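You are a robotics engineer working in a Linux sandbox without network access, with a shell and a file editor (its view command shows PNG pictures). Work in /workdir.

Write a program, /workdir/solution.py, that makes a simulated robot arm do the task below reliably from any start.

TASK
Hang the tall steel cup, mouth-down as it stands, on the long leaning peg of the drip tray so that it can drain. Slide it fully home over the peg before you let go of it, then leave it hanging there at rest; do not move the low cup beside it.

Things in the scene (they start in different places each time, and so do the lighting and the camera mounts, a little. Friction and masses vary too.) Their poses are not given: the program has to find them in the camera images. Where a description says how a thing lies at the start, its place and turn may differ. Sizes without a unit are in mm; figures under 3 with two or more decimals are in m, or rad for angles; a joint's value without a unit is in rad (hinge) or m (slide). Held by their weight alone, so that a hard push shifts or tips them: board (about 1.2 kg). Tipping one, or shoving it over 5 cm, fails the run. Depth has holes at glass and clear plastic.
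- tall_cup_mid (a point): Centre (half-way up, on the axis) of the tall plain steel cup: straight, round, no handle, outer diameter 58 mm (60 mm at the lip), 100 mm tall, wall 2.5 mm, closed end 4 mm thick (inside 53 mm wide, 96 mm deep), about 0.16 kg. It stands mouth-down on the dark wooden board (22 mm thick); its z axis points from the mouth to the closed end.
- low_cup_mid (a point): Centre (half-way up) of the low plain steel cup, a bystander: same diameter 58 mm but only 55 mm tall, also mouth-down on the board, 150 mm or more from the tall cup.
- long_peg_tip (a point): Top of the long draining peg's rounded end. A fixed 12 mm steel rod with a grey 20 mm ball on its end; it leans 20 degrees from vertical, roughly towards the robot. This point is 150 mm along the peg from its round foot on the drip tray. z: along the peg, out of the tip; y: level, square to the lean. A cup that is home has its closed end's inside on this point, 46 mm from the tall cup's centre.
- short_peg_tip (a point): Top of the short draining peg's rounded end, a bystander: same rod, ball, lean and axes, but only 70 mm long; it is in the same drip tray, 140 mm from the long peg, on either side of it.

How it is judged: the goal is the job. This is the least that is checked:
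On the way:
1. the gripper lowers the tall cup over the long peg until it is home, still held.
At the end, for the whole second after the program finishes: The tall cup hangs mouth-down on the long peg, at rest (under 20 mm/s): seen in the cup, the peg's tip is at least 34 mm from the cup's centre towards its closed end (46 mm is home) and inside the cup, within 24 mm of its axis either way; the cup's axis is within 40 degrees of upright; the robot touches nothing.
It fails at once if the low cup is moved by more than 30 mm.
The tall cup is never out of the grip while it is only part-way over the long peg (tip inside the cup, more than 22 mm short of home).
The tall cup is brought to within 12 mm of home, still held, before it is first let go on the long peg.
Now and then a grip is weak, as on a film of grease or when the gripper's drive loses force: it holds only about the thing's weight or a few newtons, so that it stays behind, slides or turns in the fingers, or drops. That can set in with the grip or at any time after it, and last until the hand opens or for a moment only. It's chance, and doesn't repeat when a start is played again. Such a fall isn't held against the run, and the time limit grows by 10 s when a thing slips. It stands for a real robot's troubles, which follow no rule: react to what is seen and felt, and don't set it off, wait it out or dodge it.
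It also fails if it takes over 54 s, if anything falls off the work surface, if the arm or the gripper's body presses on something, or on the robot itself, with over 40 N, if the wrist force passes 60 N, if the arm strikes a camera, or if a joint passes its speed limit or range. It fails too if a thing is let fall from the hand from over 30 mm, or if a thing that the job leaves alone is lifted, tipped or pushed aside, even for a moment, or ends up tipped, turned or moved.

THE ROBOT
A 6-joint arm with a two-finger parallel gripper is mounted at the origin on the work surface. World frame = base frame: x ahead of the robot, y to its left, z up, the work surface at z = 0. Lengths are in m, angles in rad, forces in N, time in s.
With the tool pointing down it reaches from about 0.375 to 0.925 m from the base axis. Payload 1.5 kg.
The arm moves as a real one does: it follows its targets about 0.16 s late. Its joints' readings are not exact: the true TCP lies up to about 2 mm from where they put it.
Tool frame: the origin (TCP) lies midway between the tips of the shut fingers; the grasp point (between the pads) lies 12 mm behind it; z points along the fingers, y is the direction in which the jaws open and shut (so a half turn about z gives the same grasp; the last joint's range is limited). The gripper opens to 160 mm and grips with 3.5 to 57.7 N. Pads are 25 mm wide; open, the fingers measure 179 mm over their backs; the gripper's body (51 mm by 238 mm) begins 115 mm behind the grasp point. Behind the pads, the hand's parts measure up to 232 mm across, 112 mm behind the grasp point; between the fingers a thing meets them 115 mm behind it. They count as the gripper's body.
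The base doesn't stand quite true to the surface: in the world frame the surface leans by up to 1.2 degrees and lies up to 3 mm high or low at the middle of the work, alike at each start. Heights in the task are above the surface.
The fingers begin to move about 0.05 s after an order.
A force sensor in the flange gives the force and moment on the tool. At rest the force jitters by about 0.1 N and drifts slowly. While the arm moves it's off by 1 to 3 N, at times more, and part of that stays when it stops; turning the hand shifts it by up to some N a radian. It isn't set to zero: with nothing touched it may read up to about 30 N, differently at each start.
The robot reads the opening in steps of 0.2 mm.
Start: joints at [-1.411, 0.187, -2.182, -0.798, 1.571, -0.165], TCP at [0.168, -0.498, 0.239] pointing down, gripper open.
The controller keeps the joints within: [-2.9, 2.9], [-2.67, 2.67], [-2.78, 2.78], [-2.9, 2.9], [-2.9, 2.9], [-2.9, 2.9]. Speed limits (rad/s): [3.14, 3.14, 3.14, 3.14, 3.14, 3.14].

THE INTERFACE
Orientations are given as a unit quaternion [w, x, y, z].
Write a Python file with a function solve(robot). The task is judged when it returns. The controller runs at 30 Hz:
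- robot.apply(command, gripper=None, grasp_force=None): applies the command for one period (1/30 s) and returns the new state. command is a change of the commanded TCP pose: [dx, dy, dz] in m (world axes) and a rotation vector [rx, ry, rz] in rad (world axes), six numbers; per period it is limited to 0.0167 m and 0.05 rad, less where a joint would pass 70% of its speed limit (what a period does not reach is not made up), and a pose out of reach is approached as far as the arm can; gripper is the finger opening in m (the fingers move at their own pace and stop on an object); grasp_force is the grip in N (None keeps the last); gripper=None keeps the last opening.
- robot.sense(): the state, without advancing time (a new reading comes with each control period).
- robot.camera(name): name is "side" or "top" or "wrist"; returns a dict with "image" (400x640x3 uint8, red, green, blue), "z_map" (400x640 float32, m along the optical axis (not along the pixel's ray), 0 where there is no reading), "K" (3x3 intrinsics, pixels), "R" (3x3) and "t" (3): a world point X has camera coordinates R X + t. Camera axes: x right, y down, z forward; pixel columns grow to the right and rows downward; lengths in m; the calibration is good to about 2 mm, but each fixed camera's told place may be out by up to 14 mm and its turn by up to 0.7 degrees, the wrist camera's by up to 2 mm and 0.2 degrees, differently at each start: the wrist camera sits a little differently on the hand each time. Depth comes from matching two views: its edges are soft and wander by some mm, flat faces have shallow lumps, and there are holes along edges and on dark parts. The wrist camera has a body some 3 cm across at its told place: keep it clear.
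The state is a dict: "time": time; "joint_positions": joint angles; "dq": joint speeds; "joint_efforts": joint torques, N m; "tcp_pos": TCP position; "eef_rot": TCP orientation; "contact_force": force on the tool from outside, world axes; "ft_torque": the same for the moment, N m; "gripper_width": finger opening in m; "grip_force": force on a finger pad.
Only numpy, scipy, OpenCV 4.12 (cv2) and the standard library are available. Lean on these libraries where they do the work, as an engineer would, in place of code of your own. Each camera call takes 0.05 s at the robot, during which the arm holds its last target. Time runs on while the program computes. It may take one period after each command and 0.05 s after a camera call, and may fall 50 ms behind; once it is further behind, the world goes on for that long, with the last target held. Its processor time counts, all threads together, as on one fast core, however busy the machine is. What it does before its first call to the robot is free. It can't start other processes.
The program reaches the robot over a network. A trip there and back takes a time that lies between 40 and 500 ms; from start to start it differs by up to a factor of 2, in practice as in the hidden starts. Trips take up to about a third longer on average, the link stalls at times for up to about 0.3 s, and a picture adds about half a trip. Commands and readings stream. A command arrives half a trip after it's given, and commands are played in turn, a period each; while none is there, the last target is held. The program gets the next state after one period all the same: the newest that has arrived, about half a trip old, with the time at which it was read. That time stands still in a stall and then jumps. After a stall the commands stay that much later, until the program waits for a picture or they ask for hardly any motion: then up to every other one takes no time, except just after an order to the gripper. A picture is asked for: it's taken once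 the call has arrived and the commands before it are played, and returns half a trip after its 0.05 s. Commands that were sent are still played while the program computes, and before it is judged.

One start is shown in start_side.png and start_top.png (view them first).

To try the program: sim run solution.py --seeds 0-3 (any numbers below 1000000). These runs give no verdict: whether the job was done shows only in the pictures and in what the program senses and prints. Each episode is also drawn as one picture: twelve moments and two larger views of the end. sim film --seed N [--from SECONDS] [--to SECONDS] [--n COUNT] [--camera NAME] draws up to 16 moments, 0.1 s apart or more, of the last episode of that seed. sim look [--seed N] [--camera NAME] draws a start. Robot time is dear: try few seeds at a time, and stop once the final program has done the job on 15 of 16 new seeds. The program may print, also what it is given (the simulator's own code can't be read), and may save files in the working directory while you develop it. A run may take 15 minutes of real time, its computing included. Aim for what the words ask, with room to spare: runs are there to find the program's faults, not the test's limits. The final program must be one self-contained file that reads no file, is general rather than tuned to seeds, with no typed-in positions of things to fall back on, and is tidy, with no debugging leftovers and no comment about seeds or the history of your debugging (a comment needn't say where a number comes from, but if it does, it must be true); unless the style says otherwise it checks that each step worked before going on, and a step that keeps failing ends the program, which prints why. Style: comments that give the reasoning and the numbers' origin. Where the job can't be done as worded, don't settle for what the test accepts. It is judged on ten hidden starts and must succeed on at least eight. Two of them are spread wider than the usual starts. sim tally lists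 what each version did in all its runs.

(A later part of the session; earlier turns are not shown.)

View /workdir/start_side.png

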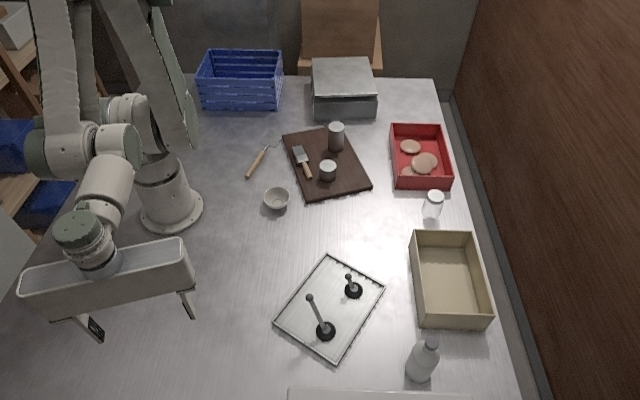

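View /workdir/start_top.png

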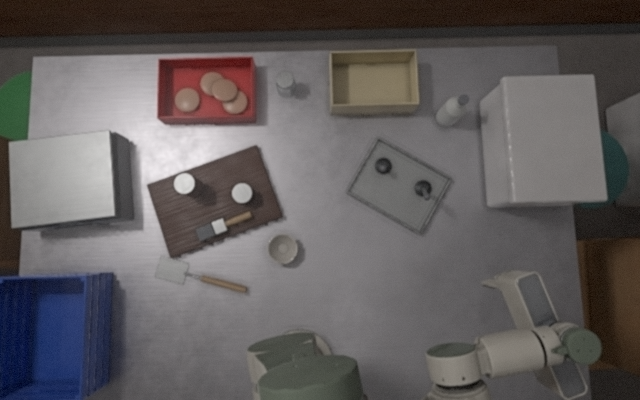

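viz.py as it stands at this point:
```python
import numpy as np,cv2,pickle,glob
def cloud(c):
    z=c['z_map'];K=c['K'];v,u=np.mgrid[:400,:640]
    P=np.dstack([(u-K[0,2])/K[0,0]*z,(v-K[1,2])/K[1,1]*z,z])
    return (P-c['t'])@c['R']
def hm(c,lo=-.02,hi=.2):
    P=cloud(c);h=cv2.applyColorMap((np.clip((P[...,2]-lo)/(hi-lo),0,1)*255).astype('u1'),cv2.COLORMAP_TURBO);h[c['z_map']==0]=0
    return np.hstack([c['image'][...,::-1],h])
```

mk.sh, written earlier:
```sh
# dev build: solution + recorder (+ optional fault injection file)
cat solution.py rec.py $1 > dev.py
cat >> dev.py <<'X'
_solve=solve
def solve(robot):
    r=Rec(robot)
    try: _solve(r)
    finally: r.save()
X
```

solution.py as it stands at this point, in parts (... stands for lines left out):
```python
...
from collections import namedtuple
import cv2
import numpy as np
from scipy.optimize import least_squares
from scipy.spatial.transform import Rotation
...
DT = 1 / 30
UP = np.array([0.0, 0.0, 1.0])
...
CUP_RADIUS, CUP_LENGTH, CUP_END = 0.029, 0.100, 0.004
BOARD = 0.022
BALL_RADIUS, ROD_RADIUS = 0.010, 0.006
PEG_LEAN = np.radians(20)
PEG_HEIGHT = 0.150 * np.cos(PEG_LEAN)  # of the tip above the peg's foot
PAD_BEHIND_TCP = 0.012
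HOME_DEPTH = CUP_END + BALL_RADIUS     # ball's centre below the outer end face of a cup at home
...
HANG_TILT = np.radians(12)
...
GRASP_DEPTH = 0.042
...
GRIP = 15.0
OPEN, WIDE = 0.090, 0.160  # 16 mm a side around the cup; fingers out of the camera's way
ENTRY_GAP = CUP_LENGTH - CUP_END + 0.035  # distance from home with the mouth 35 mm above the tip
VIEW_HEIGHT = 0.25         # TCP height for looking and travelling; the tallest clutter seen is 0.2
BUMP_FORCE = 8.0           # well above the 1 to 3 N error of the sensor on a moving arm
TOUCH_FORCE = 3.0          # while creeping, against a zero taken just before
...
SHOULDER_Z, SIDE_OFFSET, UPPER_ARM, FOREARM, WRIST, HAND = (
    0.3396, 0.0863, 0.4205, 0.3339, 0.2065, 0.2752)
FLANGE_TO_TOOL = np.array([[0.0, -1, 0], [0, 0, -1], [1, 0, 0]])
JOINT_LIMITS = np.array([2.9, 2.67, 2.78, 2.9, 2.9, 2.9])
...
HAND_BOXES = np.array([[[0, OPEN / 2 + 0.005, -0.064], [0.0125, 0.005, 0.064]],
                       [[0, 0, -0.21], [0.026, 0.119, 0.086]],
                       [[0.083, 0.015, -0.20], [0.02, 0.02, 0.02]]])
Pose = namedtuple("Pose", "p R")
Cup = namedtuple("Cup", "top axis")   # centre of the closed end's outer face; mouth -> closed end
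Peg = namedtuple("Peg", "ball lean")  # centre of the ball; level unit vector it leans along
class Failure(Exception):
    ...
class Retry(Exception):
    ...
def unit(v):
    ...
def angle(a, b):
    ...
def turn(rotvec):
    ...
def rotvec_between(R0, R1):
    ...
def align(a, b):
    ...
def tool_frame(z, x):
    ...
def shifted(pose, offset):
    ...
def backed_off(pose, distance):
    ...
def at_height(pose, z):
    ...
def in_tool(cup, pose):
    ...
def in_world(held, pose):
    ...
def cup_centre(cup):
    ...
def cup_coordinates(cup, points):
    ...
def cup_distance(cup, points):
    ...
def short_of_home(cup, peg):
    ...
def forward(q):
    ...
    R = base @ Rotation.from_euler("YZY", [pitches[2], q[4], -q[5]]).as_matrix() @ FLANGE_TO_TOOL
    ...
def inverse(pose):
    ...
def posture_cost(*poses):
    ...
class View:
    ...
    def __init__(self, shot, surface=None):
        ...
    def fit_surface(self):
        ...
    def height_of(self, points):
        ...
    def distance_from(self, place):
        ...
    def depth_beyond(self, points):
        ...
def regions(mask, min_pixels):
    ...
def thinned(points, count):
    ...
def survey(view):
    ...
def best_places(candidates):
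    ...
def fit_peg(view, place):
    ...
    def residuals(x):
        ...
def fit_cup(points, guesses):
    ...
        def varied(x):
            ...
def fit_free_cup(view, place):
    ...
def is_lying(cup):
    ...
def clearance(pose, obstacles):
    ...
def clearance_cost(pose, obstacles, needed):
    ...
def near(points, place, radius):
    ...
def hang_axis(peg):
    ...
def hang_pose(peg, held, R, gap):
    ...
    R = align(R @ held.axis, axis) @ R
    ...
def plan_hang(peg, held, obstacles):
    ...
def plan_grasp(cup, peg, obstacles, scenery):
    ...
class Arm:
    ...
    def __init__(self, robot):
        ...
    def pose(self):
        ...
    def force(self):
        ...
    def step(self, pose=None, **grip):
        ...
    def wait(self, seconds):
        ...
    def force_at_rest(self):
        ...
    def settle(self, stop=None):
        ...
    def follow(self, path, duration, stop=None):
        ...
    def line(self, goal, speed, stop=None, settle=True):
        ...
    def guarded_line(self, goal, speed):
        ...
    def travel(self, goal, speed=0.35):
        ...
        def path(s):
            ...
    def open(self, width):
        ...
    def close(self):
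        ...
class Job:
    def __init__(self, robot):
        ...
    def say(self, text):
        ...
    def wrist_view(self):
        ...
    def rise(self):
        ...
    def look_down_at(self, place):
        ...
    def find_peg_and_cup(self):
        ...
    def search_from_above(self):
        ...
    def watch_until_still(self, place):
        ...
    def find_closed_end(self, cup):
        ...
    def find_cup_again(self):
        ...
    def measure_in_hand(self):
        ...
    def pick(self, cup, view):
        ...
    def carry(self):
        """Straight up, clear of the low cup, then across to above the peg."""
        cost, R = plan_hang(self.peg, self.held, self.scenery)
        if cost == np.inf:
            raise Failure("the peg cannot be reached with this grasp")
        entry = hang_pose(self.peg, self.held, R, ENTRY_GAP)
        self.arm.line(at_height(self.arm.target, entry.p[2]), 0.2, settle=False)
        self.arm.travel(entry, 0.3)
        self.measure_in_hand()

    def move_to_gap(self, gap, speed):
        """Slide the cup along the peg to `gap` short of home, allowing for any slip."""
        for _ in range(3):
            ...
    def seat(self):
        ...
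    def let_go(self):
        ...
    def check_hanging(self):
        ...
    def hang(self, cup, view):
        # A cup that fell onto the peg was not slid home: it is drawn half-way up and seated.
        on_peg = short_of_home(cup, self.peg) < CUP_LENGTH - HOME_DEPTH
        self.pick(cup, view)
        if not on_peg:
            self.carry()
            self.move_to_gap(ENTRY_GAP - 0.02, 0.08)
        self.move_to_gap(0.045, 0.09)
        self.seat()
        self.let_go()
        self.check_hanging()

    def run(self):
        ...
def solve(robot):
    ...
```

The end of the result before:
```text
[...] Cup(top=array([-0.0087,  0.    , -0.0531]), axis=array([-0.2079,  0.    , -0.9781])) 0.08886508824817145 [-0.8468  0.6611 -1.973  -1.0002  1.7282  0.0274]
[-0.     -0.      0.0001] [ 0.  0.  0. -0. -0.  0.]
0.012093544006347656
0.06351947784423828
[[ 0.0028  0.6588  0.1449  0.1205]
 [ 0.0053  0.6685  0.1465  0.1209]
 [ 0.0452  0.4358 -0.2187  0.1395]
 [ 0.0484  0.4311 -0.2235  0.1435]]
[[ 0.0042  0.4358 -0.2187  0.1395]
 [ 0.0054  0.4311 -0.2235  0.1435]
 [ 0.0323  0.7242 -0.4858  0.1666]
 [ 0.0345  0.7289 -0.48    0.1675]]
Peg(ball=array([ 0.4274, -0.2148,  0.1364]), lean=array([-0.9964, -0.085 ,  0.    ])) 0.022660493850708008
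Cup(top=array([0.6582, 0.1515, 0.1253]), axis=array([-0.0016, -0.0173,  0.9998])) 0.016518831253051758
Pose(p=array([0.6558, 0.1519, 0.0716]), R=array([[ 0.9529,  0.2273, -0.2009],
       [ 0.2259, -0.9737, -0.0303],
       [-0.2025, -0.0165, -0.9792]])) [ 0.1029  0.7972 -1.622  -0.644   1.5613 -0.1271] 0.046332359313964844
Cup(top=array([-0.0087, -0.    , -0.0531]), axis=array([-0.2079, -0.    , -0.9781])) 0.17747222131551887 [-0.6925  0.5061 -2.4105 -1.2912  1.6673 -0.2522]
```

```bash
cd /workdir; mkdir -p d/old; mv d/*.pkl d/old; sh mk.sh; sim run dev.py --seeds 0-2
```

```text
seed 0: ran (26.61 s, 0.05 s of it while the program computed)
  peaks (forces smoothed over 0.04 s; joint_speed as a share of its limit): {'wrist_N': 16.41, 'joint_speed': 0.24}
  printed:
     10.7 s  cup lifted: 57.1 mm between the pads, slid 1.5 mm
     21.6 s  home (felt), 0.6 mm from where the camera puts it
     25.3 s  hanging still, 6 degrees from upright, 0.2 mm from home, ball 3 mm off its axis
    LOG /workdir/d/r214438473.pkl
seed 1: ran (26.58 s)
  peaks (forces smoothed over 0.04 s; joint_speed as a share of its limit): {'wrist_N': 9.13, 'joint_speed': 0.34}
  printed:
     11.5 s  cup lifted: 57.7 mm between the pads, slid 1.3 mm
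     21.8 s  home (felt), -0.1 mm from where the camera puts it
     25.2 s  hanging still, 9 degrees from upright, -0.1 mm from home, ball 4 mm off its axis
    LOG /workdir/d/r214437390.pkl
seed 2: ran (25.72 s, 0.05 s of it while the program computed)
  peaks (forces smoothed over 0.04 s; joint_speed as a share of its limit): {'wrist_N': 10.75, 'joint_speed': 0.26}
  printed:
     10.7 s  cup lifted: 57.3 mm between the pads, slid 0.9 mm
     20.7 s  home (felt), -0.0 mm from where the camera puts it
     24.4 s  hanging still, 8 degrees from upright, 0.2 mm from home, ball 1 mm off its axis
    LOG /workdir/d/r214438518.pkl
seed 0 drawn, picture: /workdir/pics/film_7_0.png
seed 1 drawn, picture: /workdir/pics/film_7_1.png
seed 2 drawn, picture: /workdir/pics/film_7_2.png
3 run
```

View /workdir/pics/film_7_0.png

```bash
cd /workdir; cat > show.py <<'E'
from viz import *
import sys
S,C=pickle.load(open(sys.argv[1],'rb'))
I=[]
for n,c,s in C:
    if n!='side' and float(sys.argv[2])<=s['time']<=float(sys.argv[3]):
        im=cv2.resize(hm(c,-.02,.3),None,fx=.7,fy=.7);cv2.putText(im,'%.1f'%s['time'],(5,20),0,.7,(0,255,255),2);I.append(im)
I=I[:12]
if len(I)%2:I.append(I[0]*0)
cv2.imwrite('m.png',np.vstack([np.hstack(I[i:i+2]) for i in range(0,len(I),2)]))
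if len(sys.argv)>4:
  np.set_printoptions(precision=2,suppress=True,linewidth=150)
  for c,g,s in S[::int(sys.argv[6])]:
    if float(sys.argv[4])<=s['time']<=float(sys.argv[5]):print('%.2f'%s['time'],(c[:3]*1e3).round(1),(s['tcp_pos']*1e3).round(1),s['contact_force'],'%.1f %.1f'%(s['gripper_width']*1e3,s['grip_force']))
E
python3 show.py d/r214438473.pkl 0 30 8.5 23.5 4
```

View /workdir/m.png

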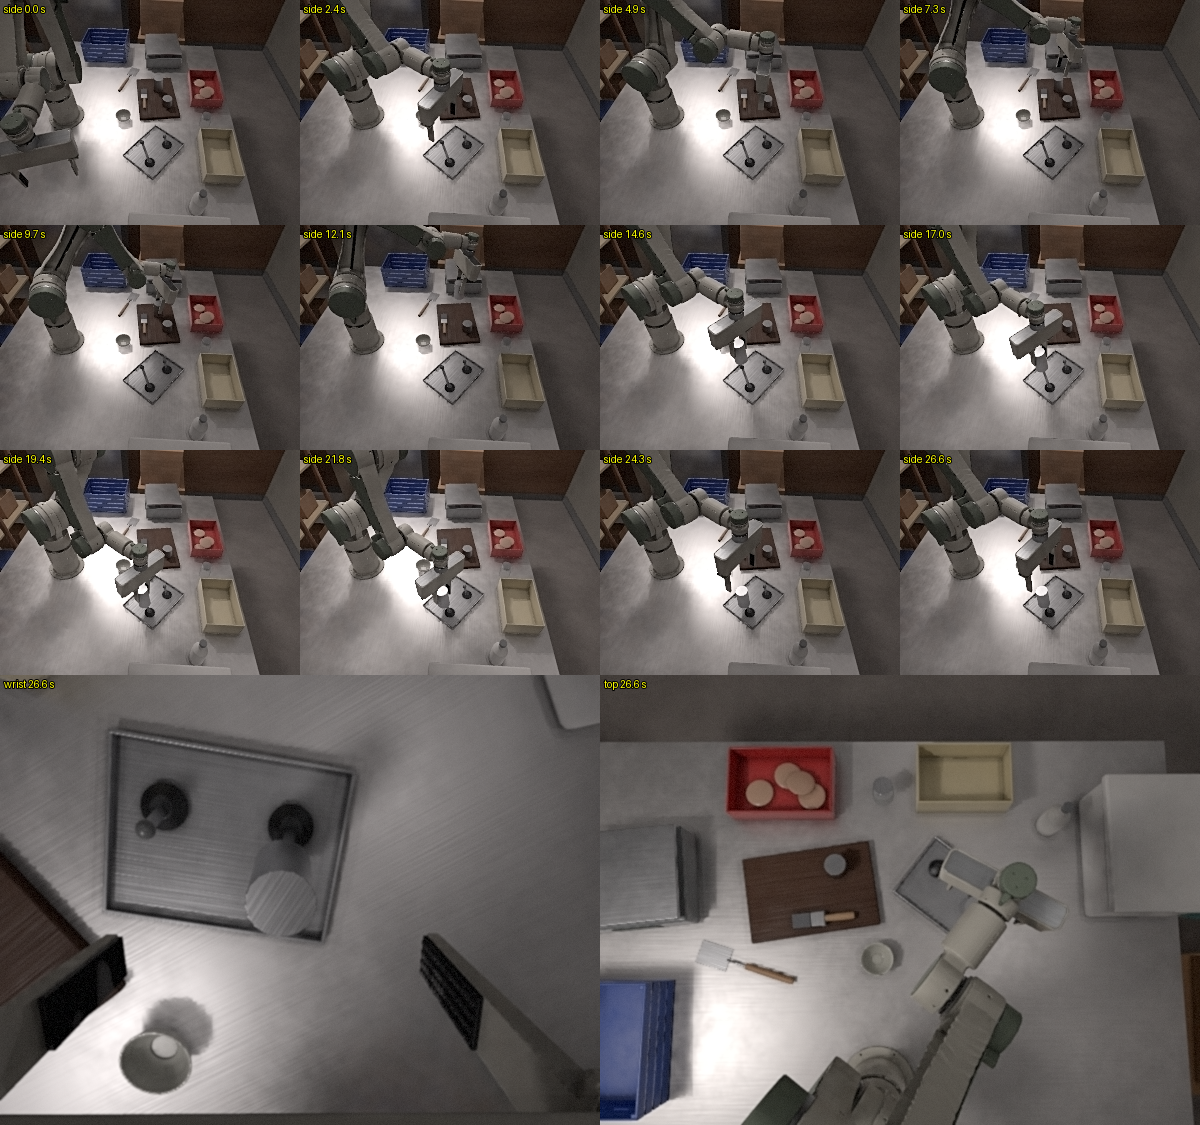

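```text
8.51 [-0.6 -0.3 -2.9] [530.3 242.9 107.3] [-9.22 -3.65 -4.96] 89.9 0.0
8.64 [-0.4 -0.2 -1.9] [527.4 241.6  93.3] [-9.42 -5.25 -5.06] 89.9 0.0
8.78 [-0.1 -0.1 -0.8] [525.2 240.4  82.1] [-8.17 -4.67 -5.21] 89.9 0.0
8.91 [0. 0. 0.] [523.9 239.5  74.7] [-9.26 -4.88 -5.  ] 89.9 0.0
9.04 [0. 0. 0.] [523.5 239.1  71.7] [-9.53 -4.81 -4.88] 89.9 0.0
9.16 [0. 0. 0.] [523.9 239.2  71.7] [-9.24 -4.63 -4.72] 89.9 0.0
9.31 [0. 0. 0.] [523.7 239.1  71.5] [-9.39 -5.   -4.68] 86.7 0.0
9.44 [0. 0. 0.] [523.5 239.1  71.3] [-9.45 -4.62 -4.43] 63.1 0.0
9.56 [0. 0. 0.] [523.6 238.9  71.2] [-9.08 -4.5  -4.39] 57.1 15.0
9.70 [0. 0. 0.] [523.6 238.9  71.2] [-9.63 -4.98 -3.52] 57.1 15.0
9.83 [ 0.  -0.   1.2] [523.6 238.9  71.2] [-9.58 -5.1  -3.02] 57.1 15.0
9.97 [ 0. -0.  2.] [523.6 238.9  71.2] [-9.35 -4.91 -3.38] 57.1 15.0
10.11 [ 0.  -0.   1.5] [521.1 238.1  72.3] [-9.61 -4.43 -8.04] 57.1 15.0
10.24 [ 0.  -0.   0.2] [522.  238.4  80.1] [-9.71 -4.18 -7.11] 57.1 15.0
10.37 [0. 0. 0.] [523.6 238.8  87.7] [-9.37 -4.85 -6.87] 57.1 15.0
10.51 [0. 0. 0.] [523.6 238.8  90.8] [-9.11 -4.29 -7.04] 57.1 15.0
10.78 [0.  0.  0.3] [523.1 238.6  90.6] [-9.15 -4.36 -7.18] 57.1 15.0
10.92 [0.  0.  2.9] [523.  238.6  90.7] [-8.9  -4.39 -7.42] 57.1 15.0
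11.05 [0.  0.  5.1] [522.1 238.3  93.8] [-8.82 -4.44 -8.44] 57.1 15.0
11.18 [0.  0.  6.4] [522.7 238.5 106.3] [-9.43 -4.2  -8.72] 57.1 15.0
11.32 [0.  0.  6.6] [523.  238.6 126.1] [-9.73 -5.11 -8.02] 57.1 15.0
11.45 [0.  0.  5.8] [523.4 238.7 151.2] [-9.3  -4.95 -8.4 ] 57.1 15.0
11.58 [0.  0.  4.1] [523.8 238.9 177.4] [-9.39 -4.41 -7.45] 57.1 15.0
11.72 [0.  0.  1.7] [524.1 238.9 200.4] [-9.13 -5.07 -6.61] 57.1 15.0
11.85 [ 0.2 -0.5 -0. ] [524.2 239.  216.6] [-9.55 -5.06 -6.25] 57.1 15.0
11.97 [ 0.6 -1.9 -0. ] [524.  238.9 222.2] [-8.78 -4.62 -6.83] 57.1 15.0
12.12 [ 1.  -3.3  0. ] [523.8 235.8 221.5] [-8.93 -3.63 -7.34] 57.1 15.0
12.23 [ 1.2 -4.6  0. ] [526.1 229.1 221.8] [-9.44 -3.08 -6.87] 57.1 15.0
12.38 [ 1.3 -5.9  0. ] [530.5 214.2 222. ] [-9.77 -2.77 -7.33] 57.1 15.0
12.51 [ 1.2 -7.   0. ] [535.2 196.8 222.3] [-9.42 -1.71 -7.61] 57.1 15.0
12.65 [ 0.9 -7.9  0. ] [540.7 171.9 222.4] [-8.83 -2.06 -7.  ] 57.1 15.0
12.78 [ 0.4 -8.6  0. ] [545.  145.9 222.5] [-8.79 -1.52 -8.  ] 57.1 15.0
12.91 [-0.2 -9.1  0. ] [548.6 114.6 222.6] [-8.49 -1.47 -7.94] 57.1 15.0
13.05 [-0.9 -9.3  0. ] [550.3  78.1 222.8] [-7.94 -1.03 -7.39] 57.1 15.0
13.18 [-1.5 -9.3  0. ] [549.5  41.8 222.9] [-7.71  0.38 -7.4 ] 57.1 15.0
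13.31 [-2.2 -9.   0. ] [546.3   6.9 223. ] [-7.02  0.5  -8.26] 57.1 15.0
13.45 [-2.7 -8.4  0. ] [539.8 -32.3 223.1] [-6.88  2.06 -6.85] 57.1 15.0
13.57 [-3.1 -7.7  0. ] [531.7 -65.9 223.2] [-5.98  1.44 -8.62] 57.1 15.0
13.72 [-3.2 -6.8  0. ] [ 520.2 -101.6  223.3] [-5.99  2.86 -8.61] 57.1 15.0
13.84 [-3.2 -5.8  0. ] [ 508.8 -130.4  223.4] [-5.61  2.12 -8.02] 57.1 15.0
13.98 [-3.  -4.8  0. ] [ 495.1 -159.3  223.5] [-4.89  2.93 -7.2 ] 57.1 15.0
14.11 [-2.5 -3.7  0. ] [ 483.1 -181.2  223.5] [-3.89  3.39 -7.9 ] 57.1 15.0
14.25 [-2.  -2.7  0. ] [ 470.5 -201.7  223.6] [-3.23  3.35 -8.68] 57.1 15.0
14.38 [-1.3 -1.7  0. ] [ 460.5 -216.4  223.5] [-2.99  2.87 -8.52] 57.1 15.0
14.52 [-0.5 -0.6  0. ] [ 452.8 -226.5  222.9] [-2.9   4.09 -8.44] 57.1 15.0
14.64 [0. 0. 0.] [ 448.2 -232.5  222.6] [-2.71  3.45 -9.11] 57.1 15.0
14.78 [0. 0. 0.] [ 446.1 -235.1  222.5] [-2.51  4.13 -8.67] 57.1 15.0
15.05 [0. 0. 0.] [ 445.7 -235.6  222.4] [-2.16  4.07 -8.6 ] 57.1 15.0
15.18 [ 0.2 -0.1 -1. ] [ 445.6 -235.7  222.4] [-2.4   4.3  -8.69] 57.1 15.0
15.32 [ 0.4 -0.4 -2.5] [ 445.7 -235.9  222.5] [-2.43  4.05 -8.77] 57.1 15.0
15.46 [ 0.2 -0.2 -1.5] [ 447.1 -237.2  219.3] [-2.37  4.28 -7.46] 57.1 15.0
15.59 [0. 0. 0.] [ 447.4 -237.7  209.5] [-2.29  3.43 -8.53] 57.1 15.0
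15.72 [0. 0. 0.] [ 447.6 -238.   203.2] [-2.13  4.08 -9.07] 57.1 15.0
15.85 [0. 0. 0.] [ 448.6 -238.8  203.5] [-2.59  4.11 -8.25] 57.1 15.0
16.15 [0. 0. 0.] [ 448.7 -238.9  203.6] [-2.71  4.16 -8.71] 57.1 15.0
16.29 [ 0.  -0.  -0.1] [ 448.6 -238.9  203.5] [-2.77  4.2  -8.61] 57.1 15.0
16.40 [ 0.2 -0.1 -1.1] [ 448.6 -238.9  203.5] [-2.82  4.1  -8.7 ] 57.1 15.0
16.56 [ 0.3 -0.3 -2. ] [ 449.  -239.2  202.7] [-2.58  3.94 -8.51] 57.1 15.0
16.68 [ 0.4 -0.3 -2.6] [ 449.5 -239.5  200.4] [-3.04  4.36 -8.16] 57.1 15.0
16.81 [ 0.5 -0.4 -2.9] [ 450.4 -240.3  194.6] [-2.62  4.32 -8.07] 57.1 15.0
16.96 [ 0.5 -0.4 -2.8] [ 451.9 -241.5  183.7] [-2.82  3.47 -8.4 ] 57.1 15.0
17.09 [ 0.4 -0.3 -2.3] [ 453.7 -242.8  172.5] [-2.38  3.88 -7.7 ] 57.1 15.0
17.22 [ 0.3 -0.2 -1.6] [ 455.5 -244.1  161.9] [-2.48  3.82 -8.8 ] 57.1 15.0
17.34 [ 0.1 -0.1 -0.6] [ 457.1 -245.3  152.4] [-2.44  3.65 -8.91] 57.1 15.0
17.48 [0. 0. 0.] [ 458.5 -246.3  144.2] [-2.48  3.75 -9.3 ] 57.1 15.0
17.62 [0. 0. 0.] [ 459.2 -246.9  139.9] [-2.69  3.97 -9.35] 57.1 15.0
17.76 [0. 0. 0.] [ 459.7 -247.2  139.4] [-2.99  4.02 -8.62] 57.1 15.0
18.03 [0. 0. 0.] [ 459.7 -247.2  139.2] [-2.68  4.01 -8.44] 57.1 15.0
18.18 [ 0.  -0.  -0.2] [ 459.6 -247.1  139. ] [-2.47  4.13 -8.71] 57.1 15.0
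18.30 [ 0.1 -0.1 -0.7] [ 459.6 -247.1  138.9] [-2.36  3.91 -8.44] 57.1 15.0
18.38 [ 0.2 -0.2 -1.2] [ 459.8 -247.3  138.6] [-2.75  4.15 -8.17] 57.1 15.0
18.57 [ 0.2 -0.2 -1.5] [ 460.  -247.5  135.1] [-2.72  3.91 -8.34] 57.1 15.0
18.71 [ 0.3 -0.2 -1.6] [ 460.9 -248.2  133. ] [-2.57  4.03 -7.78] 57.1 15.0
18.84 [ 0.3 -0.2 -1.6] [ 461.6 -248.7  127.7] [-2.92  4.23 -8.63] 57.1 15.0
18.98 [ 0.2 -0.2 -1.3] [ 462.4 -249.4  121.3] [-2.86  3.64 -8.66] 57.1 15.0
19.11 [ 0.2 -0.1 -1. ] [ 463.1 -250.1  114.8] [-2.55  3.7  -8.24] 57.1 15.0
19.23 [ 0.1 -0.1 -0.5] [ 463.8 -250.4  109.1] [-2.91  4.46 -8.15] 57.1 15.0
19.37 [0. 0. 0.] [ 464.7 -251.1  104.5] [-2.96  3.65 -9.  ] 57.1 15.0
19.50 [0. 0. 0.] [ 465.5 -251.6  101.7] [-2.56  4.02 -8.53] 57.1 15.0
19.80 [0. 0. 0.] [ 466.1 -252.   100.9] [-2.35  4.51 -8.18] 57.1 15.0
19.93 [0. 0. 0.] [ 466.  -252.   100.8] [-2.49  4.42 -8.53] 57.1 15.0
20.06 [ 0.  -0.  -0.1] [ 466.  -252.   100.7] [-2.2   4.07 -8.16] 57.1 15.0
20.20 [ 0.  -0.  -0.2] [ 466.  -252.   100.6] [-2.27  4.08 -8.12] 57.1 15.0
20.33 [ 0.  -0.  -0.2] [ 466.  -252.   100.3] [-2.4   4.22 -8.12] 57.1 15.0
20.47 [ 0.1 -0.  -0.3] [ 466.1 -252.1   99.7] [-2.41  3.84 -8.3 ] 57.1 15.0
20.60 [ 0.1 -0.  -0.4] [ 466.3 -252.2   98.7] [-2.06  3.95 -8.26] 57.1 15.0
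20.73 [ 0.1 -0.  -0.4] [ 466.5 -252.4   97.5] [-2.51  4.24 -8.57] 57.1 15.0
20.86 [ 0.1 -0.  -0.4] [ 466.7 -252.5   96.1] [-2.38  3.79 -8.11] 57.1 15.0
20.99 [-0.2 -0.1  0.6] [ 467.6 -253.2   95.5] [-5.87  6.16  0.29] 57.1 15.0
21.12 [0. 0. 0.] [ 468.7 -254.    95.5] [-9.15  8.88  8.78] 57.1 15.0
21.27 [0. 0. 0.] [ 468.7 -253.9   95.8] [-3.2   5.19 -3.04] 57.1 15.0
21.40 [0. 0. 0.] [ 468.1 -253.6   95.8] [-2.26  4.47 -5.16] 57.1 15.0
21.69 [0. 0. 0.] [ 466.9 -253.4   95.5] [-2.23  4.78 -4.52] 57.1 15.0
21.82 [0. 0. 0.] [ 465.9 -253.3   94.9] [-1.95  4.29 -6.84] 74.3 0.0
21.96 [-0.  -0.   0.4] [ 465.8 -253.4   94.9] [-2.12  4.42 -6.72] 88.8 0.0
22.08 [-0.  -0.1  3. ] [ 465.9 -253.4   95.1] [-2.24  4.06 -6.45] 89.9 0.0
22.15 [-0.1 -0.1  5.2] [ 465.5 -253.1   95.4] [-2.35  4.15 -7.38] 89.9 0.0
22.36 [-0.1 -0.1  6.3] [ 466.1 -253.7  108.8] [-2.74  4.67 -5.82] 89.9 0.0
22.48 [-0.1 -0.1  6.3] [ 466.  -253.8  112.6] [-2.2   3.49 -7.52] 89.9 0.0
22.61 [-0.1 -0.1  5.2] [ 463.6 -252.5  122.6] [-3.64  3.92 -7.77] 89.9 0.0
22.76 [-0.  -0.1  3. ] [ 464.5 -254.   150. ] [-2.98  4.06 -6.4 ] 89.9 0.0
22.89 [-0.  -0.   0.4] [ 464.5 -254.7  175.5] [-1.89  4.74 -6.75] 89.9 0.0
23.02 [0. 0. 0.] [ 464.4 -255.3  197.2] [-3.13  4.06 -6.7 ] 89.9 0.0
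23.16 [0. 0. 0.] [ 464.3 -255.7  211.1] [-3.01  4.33 -6.25] 89.9 0.0
23.29 [0. 0. 0.] [ 463.9 -255.6  214.5] [-2.51  4.26 -6.67] 89.9 0.0
23.43 [0. 0. 0.] [ 463.4 -255.3  214.1] [-2.36  4.07 -6.91] 89.9 0.0
```

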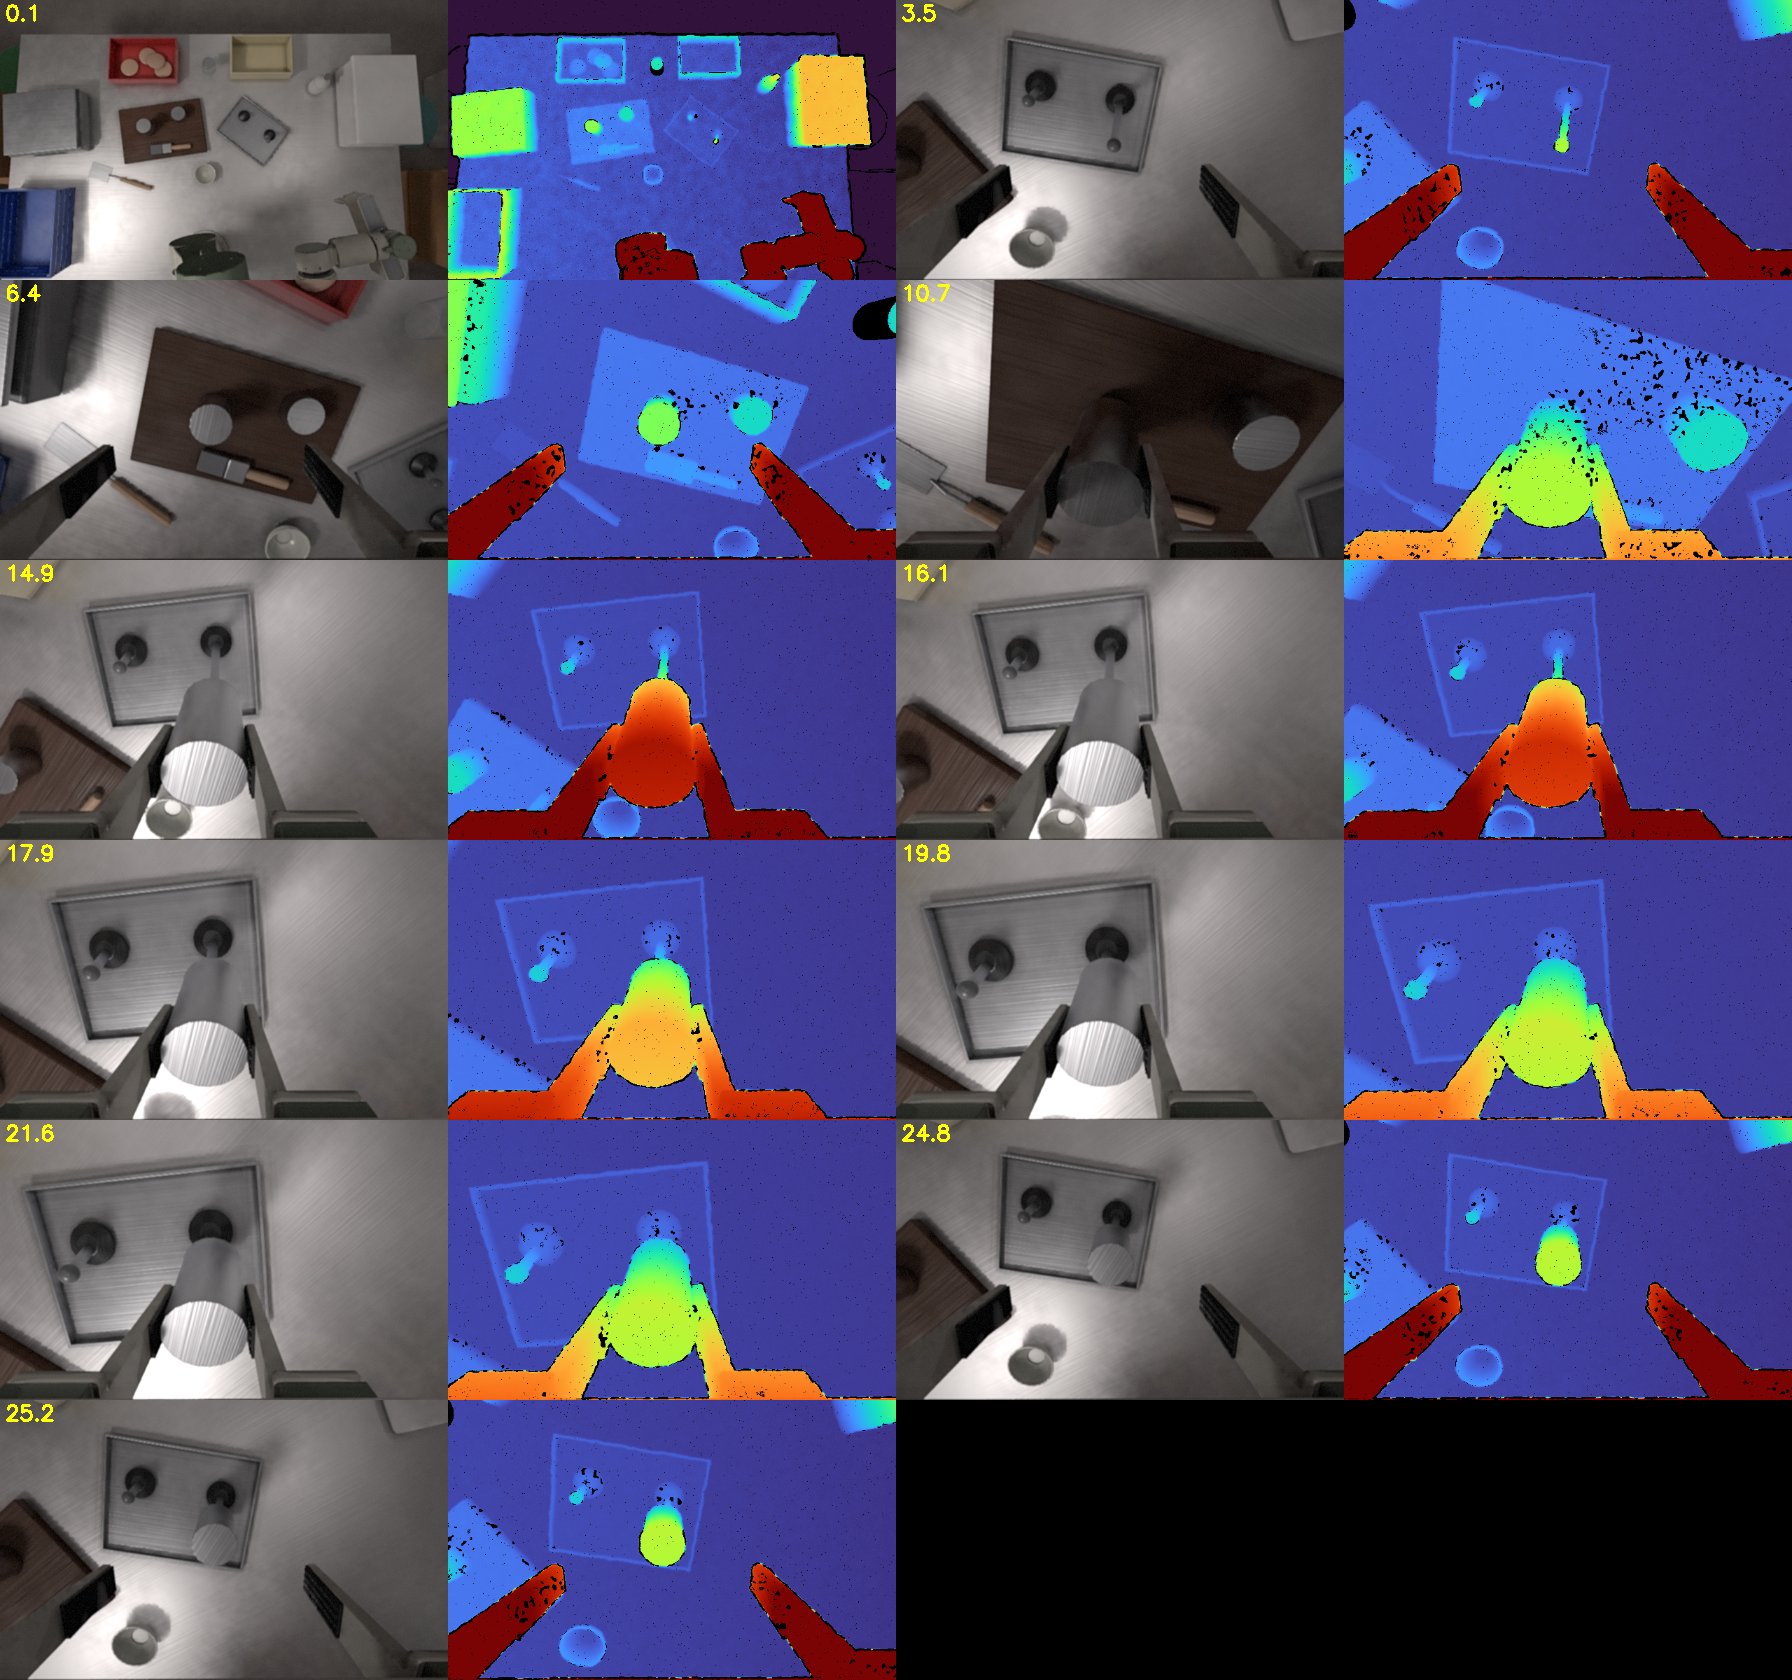

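```bash
cd /workdir; python3 - <<'E'
s=open('solution.py').read()
s=s.replace("""        self.arm.travel(entry, 0.3)
        self.measure_in_hand()
""","""        self.arm.travel(entry, 0.3)
        cup = self.measure_in_hand()
        if cup and cup_coordinates(cup, self.peg.ball)[1] > 0.006:
            self.say("the cup has moved in the fingers: lining it up again")
            self.move_to_gap(ENTRY_GAP - 0.015, 0.08)
""").replace("""            self.carry()
            self.move_to_gap(ENTRY_GAP - 0.02, 0.08)
""","""            self.carry()
""")
open('solution.py','w').write(s)
E
sh mk.sh; sim run dev.py --seeds 3-10 | grep -v drawn
```

```text
seed 3: ran (25.95 s, 0.1 s of it while the program computed)
  peaks (forces smoothed over 0.04 s; joint_speed as a share of its limit): {'wrist_N': 18.31, 'joint_speed': 0.27}
  printed:
     10.7 s  cup lifted: 58.7 mm between the pads, slid 2.7 mm
     20.9 s  home (felt), 1.0 mm from where the camera puts it
     24.6 s  hanging still, 8 degrees from upright, 0.4 mm from home, ball 3 mm off its axis
    LOG /workdir/d/r214490315.pkl
seed 4: ran (25.28 s, 0.06 s of it while the program computed)
  peaks (forces smoothed over 0.04 s; joint_speed as a share of its limit): {'wrist_N': 18.83, 'joint_speed': 0.26}
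  printed:
     10.7 s  cup lifted: 58.7 mm between the pads, slid 4.0 mm
     19.9 s  home (felt), -0.4 mm from where the camera puts it
     23.9 s  hanging still, 8 degrees from upright, 0.1 mm from home, ball 3 mm off its axis
    LOG /workdir/d/r214489774.pkl
seed 5: ran (25.13 s, 0.11 s of it while the program computed)
  peaks (forces smoothed over 0.04 s; joint_speed as a share of its limit): {'wrist_N': 14.14, 'joint_speed': 0.26}
  printed:
     10.7 s  cup lifted: 56.9 mm between the pads, slid 0.2 mm
     20.3 s  home (felt), 0.1 mm from where the camera puts it
     23.8 s  hanging still, 7 degrees from upright, 0.1 mm from home, ball 2 mm off its axis
    LOG /workdir/d/r214488131.pkl
seed 6: ran (26.95 s, 0.11 s of it while the program computed)
  peaks (forces smoothed over 0.04 s; joint_speed as a share of its limit): {'wrist_N': 9.8, 'joint_speed': 0.22}
  printed:
     11.4 s  cup lifted: 56.9 mm between the pads, slid 3.5 mm
     22.4 s  home (felt), -0.1 mm from where the camera puts it
     25.6 s  hanging still, 8 degrees from upright, -0.1 mm from home, ball 4 mm off its axis
    LOG /workdir/d/r214492310.pkl
seed 7: ran (26.67 s, 0.05 s of it while the program computed)
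  peaks (forces smoothed over 0.04 s; joint_speed as a share of its limit): {'wrist_N': 7.62, 'joint_speed': 0.32}
  printed:
     11.3 s  cup lifted: 57.7 mm between the pads, slid 1.8 mm
     21.4 s  home (felt), 0.2 mm from where the camera puts it
     25.3 s  hanging still, 8 degrees from upright, 0.3 mm from home, ball 4 mm off its axis
    LOG /workdir/d/r214516854.pkl
seed 8: ran (25.57 s)
  peaks (forces smoothed over 0.04 s; joint_speed as a share of its limit): {'wrist_N': 15.27, 'joint_speed': 0.3}
  printed:
     10.8 s  cup lifted: 57.5 mm between the pads, slid 1.4 mm
     20.4 s  home (felt), 0.7 mm from where the camera puts it
     24.2 s  hanging still, 9 degrees from upright, 0.3 mm from home, ball 3 mm off its axis
    LOG /workdir/d/r214515163.pkl
seed 9: ran (25.21 s, 0.05 s of it while the program computed)
  peaks (forces smoothed over 0.04 s; joint_speed as a share of its limit): {'wrist_N': 18.09, 'joint_speed': 0.26}
  printed:
     10.6 s  cup lifted: 58.3 mm between the pads, slid 2.9 mm
     20.3 s  home (felt), 0.6 mm from where the camera puts it
     23.8 s  hanging still, 8 degrees from upright, 0.1 mm from home, ball 3 mm off its axis
    LOG /workdir/d/r214517136.pkl
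seed 10: ran (25.12 s)
  peaks (forces smoothed over 0.04 s; joint_speed as a share of its limit): {'wrist_N': 17.69, 'joint_speed': 0.25}
  printed:
     10.9 s  cup lifted: 57.3 mm between the pads, slid 0.9 mm
     20.6 s  home (felt), 0.6 mm from where the camera puts it
     23.8 s  hanging still, 6 degrees from upright, 0.3 mm from home, ball 2 mm off its axis
    LOG /workdir/d/r214516842.pkl
8 run
```

```bash
cd /workdir; cat > t3.py <<'E'
from solution import *
import pickle,glob
np.set_printoptions(precision=1,suppress=True,linewidth=170)
for f in sorted(glob.glob('d/r*')):
  S,C=pickle.load(open(f,'rb'))
  a,b=survey(View(C[0][1]));c,d=survey(View(C[1][1]))
  sf=View(C[2][1]).surface;v=View(C[3][1],sf);pl=best_places(a+c)[0];cup=fit_free_cup(v,pl)
  T=v.points[v.solid&(abs(cup_coordinates(cup,v.points)[0])<.003)&(v.distance_from(cup.top)<.04)]
  cc=np.array(cv2.minEnclosingCircle((T[:,:2]*1e3).astype('f4'))[0])/1e3
  s=C[4][2];pose=Pose(s['tcp_pos'],Rotation.from_quat(s['eef_rot'],scalar_first=True).as_matrix())
  v2=View(C[4][1],sf);g=Cup(cup.top+.02*cup.axis,cup.axis);P=v2.points[v2.solid];P=P[(abs((P-pose.p)@pose.R[:,1])<.025)&(cup_distance(g,P)<.012)&(P[:,2]>.045)]
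  h=fit_cup(P,[g]);tr=h.top-.02*cup.axis
  e=lambda p:(np.append(p[:2],tr[2])-tr)@pose.R[:,:2]*1e3
  print(e(cup.top),e(cc),e(T.mean(0)),'axis',np.degrees(cup.axis[:2]),np.degrees(h.axis[:2]),'inhand',in_tool(h,pose).top*1e3,len(P),'scores',*[np.array(sorted(x))[:2,0]*1e3 for x in (a,c,b,d)])
E
python3 t3.py
cat > inj.py <<'E'
# development only: fakes a lost grip by opening the jaws once, DELAY s after the cup is first gripped
_apply=Rec.apply
def apply(s,c,gripper=None,grasp_force=None):
    st=s.r.sense();t=st['time']
    if not hasattr(s,'t0') and st['grip_force']>10: s.t0=t;s.n=0
    if hasattr(s,'t0') and s.n<7 and (s.n or WHEN(t-s.t0,st)):
        s.n+=1
        if s.n==1:print('INJECT',t,st['tcp_pos'])
        gripper=0.064 if s.n<7 else 0.0
    out=_apply(s,c,gripper,grasp_force)
    return out
Rec.apply=apply
E
cp inj.py i1.py; echo "WHEN=lambda t,s: s['tcp_pos'][2]>.2 and s['tcp_pos'][1]<-.03" >> i1.py; sh mk.sh i1.py; cp dev.py drop_test.py; sim run drop_test.py --seeds 0-3
```

```text
[-0.8  0.8] [1.8 2.6] [2.  2.6] axis [-0.  -0.4] [ 0.  -0.6] inhand [  1.7  -1.2 -55.3] 10699 scores [ 2.4 23.7] [ 6.2 50.1] [ 3.1 31.3] [ 3.  35.8]
[-0.9 -0.8] [ 1.3 -2.1] [ 2.3 -1.9] axis [ 0.1 -0.8] [ 0.2 -0.5] inhand [ -7.2   0.8 -54.6] 12322 scores [ 0.7 46.5] [ 3.8 46.6] [ 3.5 37.5] [ 3.5 35.4]
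[-0.3 -1.5] [1.4 0. ] [3.  0.6] axis [-0.1 -0.1] [-0.  -0.3] inhand [ -8.2   1.  -53.9] 12581 scores [ 1.1 41.2] [ 3.8 47.7] [ 4.9 34.2] [ 6.2 30.4]
[ 0.3 -0.9] [ 1.4 -2.9] [ 2.5 -3.5] axis [-0.3 -0.6] [ 0.  -0.4] inhand [ -8.8   1.  -53.7] 12419 scores [ 0.5 45.3] [ 4.8 45.7] [ 3.  62.7] [ 6.2 69.5]
[ 4.1 -0.5] [ 1.6 -0.3] [ 2.3 -0.3] axis [ 0.1 -0.7] [-0.1 -0.4] inhand [-12.7   0.4 -51.9] 12434 scores [ 2.4 43.2] [ 2.9 42.3] [ 5.9 59.1] [ 4.6 67.2]
[ 3.  -0.4] [0.6 2.9] [1.9 2.6] axis [ 0.1 -0.5] [ 0.1 -0.6] inhand [-11.6   0.6 -53.2] 12649 scores [ 2.8 48.4] [ 5.1 38.9] [ 5.4 32.3] [ 8.1 34.8]
[ 3.9 -1.1] [ 1.8 -2. ] [ 2.2 -1.7] axis [ 0.2 -0.3] [-0.1 -0.4] inhand [ -3.    1.2 -55.4] 10554 scores [ 1.2 34.9] [ 6.5 48.7] [ 4.4 19.5] [ 4.5 52. ]
[ 1.6 -0.1] [ 1.6 -4.1] [ 2.3 -3.5] axis [-0.1 -0.5] [-0.1 -0.1] inhand [ -0.7   0.2 -55.1] 10562 scores [ 1. 42.] [ 4.1 45.6] [ 2.7 63.8] [ 4.5 68.9]
[-0.2  0.7] [1.1 0.7] [2.5 0.2] axis [-0.1 -0.6] [-0.1 -0.6] inhand [ -8.4  -0.8 -54.3] 12621 scores [ 2.  42.5] [ 5.  44.3] [ 5.5 36.2] [ 3.6 34.4]
[2.2 0.6] [ 0.9 -2.1] [ 1.8 -1.4] axis [ 0.4 -0.7] [-0.  -0.3] inhand [ -1.1  -0.6 -55. ] 10597 scores [ 2.3 32.9] [ 3.6 43.1] [ 8.5 14.7] [ 4.3 67.2]
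[ 3.1 -1.6] [1.8 0.4] [3.  0.5] axis [ 0.  -0.3] [-0.  -0.4] inhand [-11.9   1.3 -53.2] 12343 scores [ 2.7 44. ] [ 3.3 40.5] [ 4.  31.9] [ 6.4 38.2]
seed 0: ran (28.67 s, 0.11 s of it while the program computed)
  peaks (forces smoothed over 0.04 s; joint_speed as a share of its limit): {'wrist_N': 3.46, 'joint_speed': 0.41}
  printed:
     10.7 s  cup lifted: 57.1 mm between the pads, slid 1.4 mm
    INJECT 13.45 [ 0.53973226 -0.03241143  0.22314798]
     13.9 s  the cup slipped out of the fingers
     27.3 s  giving up: no clear grasp in reach from which the cup can be hung
    LOG /workdir/d/r214568554.pkl
seed 1: ran (28.67 s, 0.06 s of it while the program computed)
  peaks (forces smoothed over 0.04 s; joint_speed as a share of its limit): {'wrist_N': 2.88, 'joint_speed': 0.28}
  printed:
     11.5 s  cup lifted: 57.7 mm between the pads, slid 1.3 mm
    INJECT 14.0917 [ 0.5784205  -0.0360105   0.22191031]
     14.6 s  the cup slipped out of the fingers
     27.3 s  giving up: no clear grasp in reach from which the cup can be hung
    LOG /workdir/d/r214567487.pkl
seed 2: ran (31.13 s, 0.12 s of it while the program computed)
  peaks (forces smoothed over 0.04 s; joint_speed as a share of its limit): {'wrist_N': 3.51, 'joint_speed': 0.34}
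  printed:
     10.7 s  cup lifted: 57.3 mm between the pads, slid 0.8 mm
    INJECT 12.6333 [ 0.51448067 -0.03347229  0.22227373]
     13.1 s  the cup slipped out of the fingers
     29.8 s  giving up: no clear grasp in reach from which the cup can be hung
    LOG /workdir/d/r214571658.pkl
seed 3: ran (27.9 s, 0.11 s of it while the program computed)
  peaks (forces smoothed over 0.04 s; joint_speed as a share of its limit): {'wrist_N': 3.49, 'joint_speed': 0.32}
  printed:
     10.6 s  cup lifted: 58.7 mm between the pads, slid 2.5 mm
    INJECT 13.1583 [ 0.60151619 -0.03351789  0.22487197]
     13.7 s  the cup slipped out of the fingers
     26.5 s  giving up: no clear grasp in reach from which the cup can be hung
    LOG /workdir/d/r214568571.pkl
seed 0 drawn, picture: /workdir/pics/film_19_0.png
seed 1 drawn, picture: /workdir/pics/film_19_1.png
seed 2 drawn, picture: /workdir/pics/film_19_2.png
seed 3 drawn, picture: /workdir/pics/film_19_3.png
4 run
```

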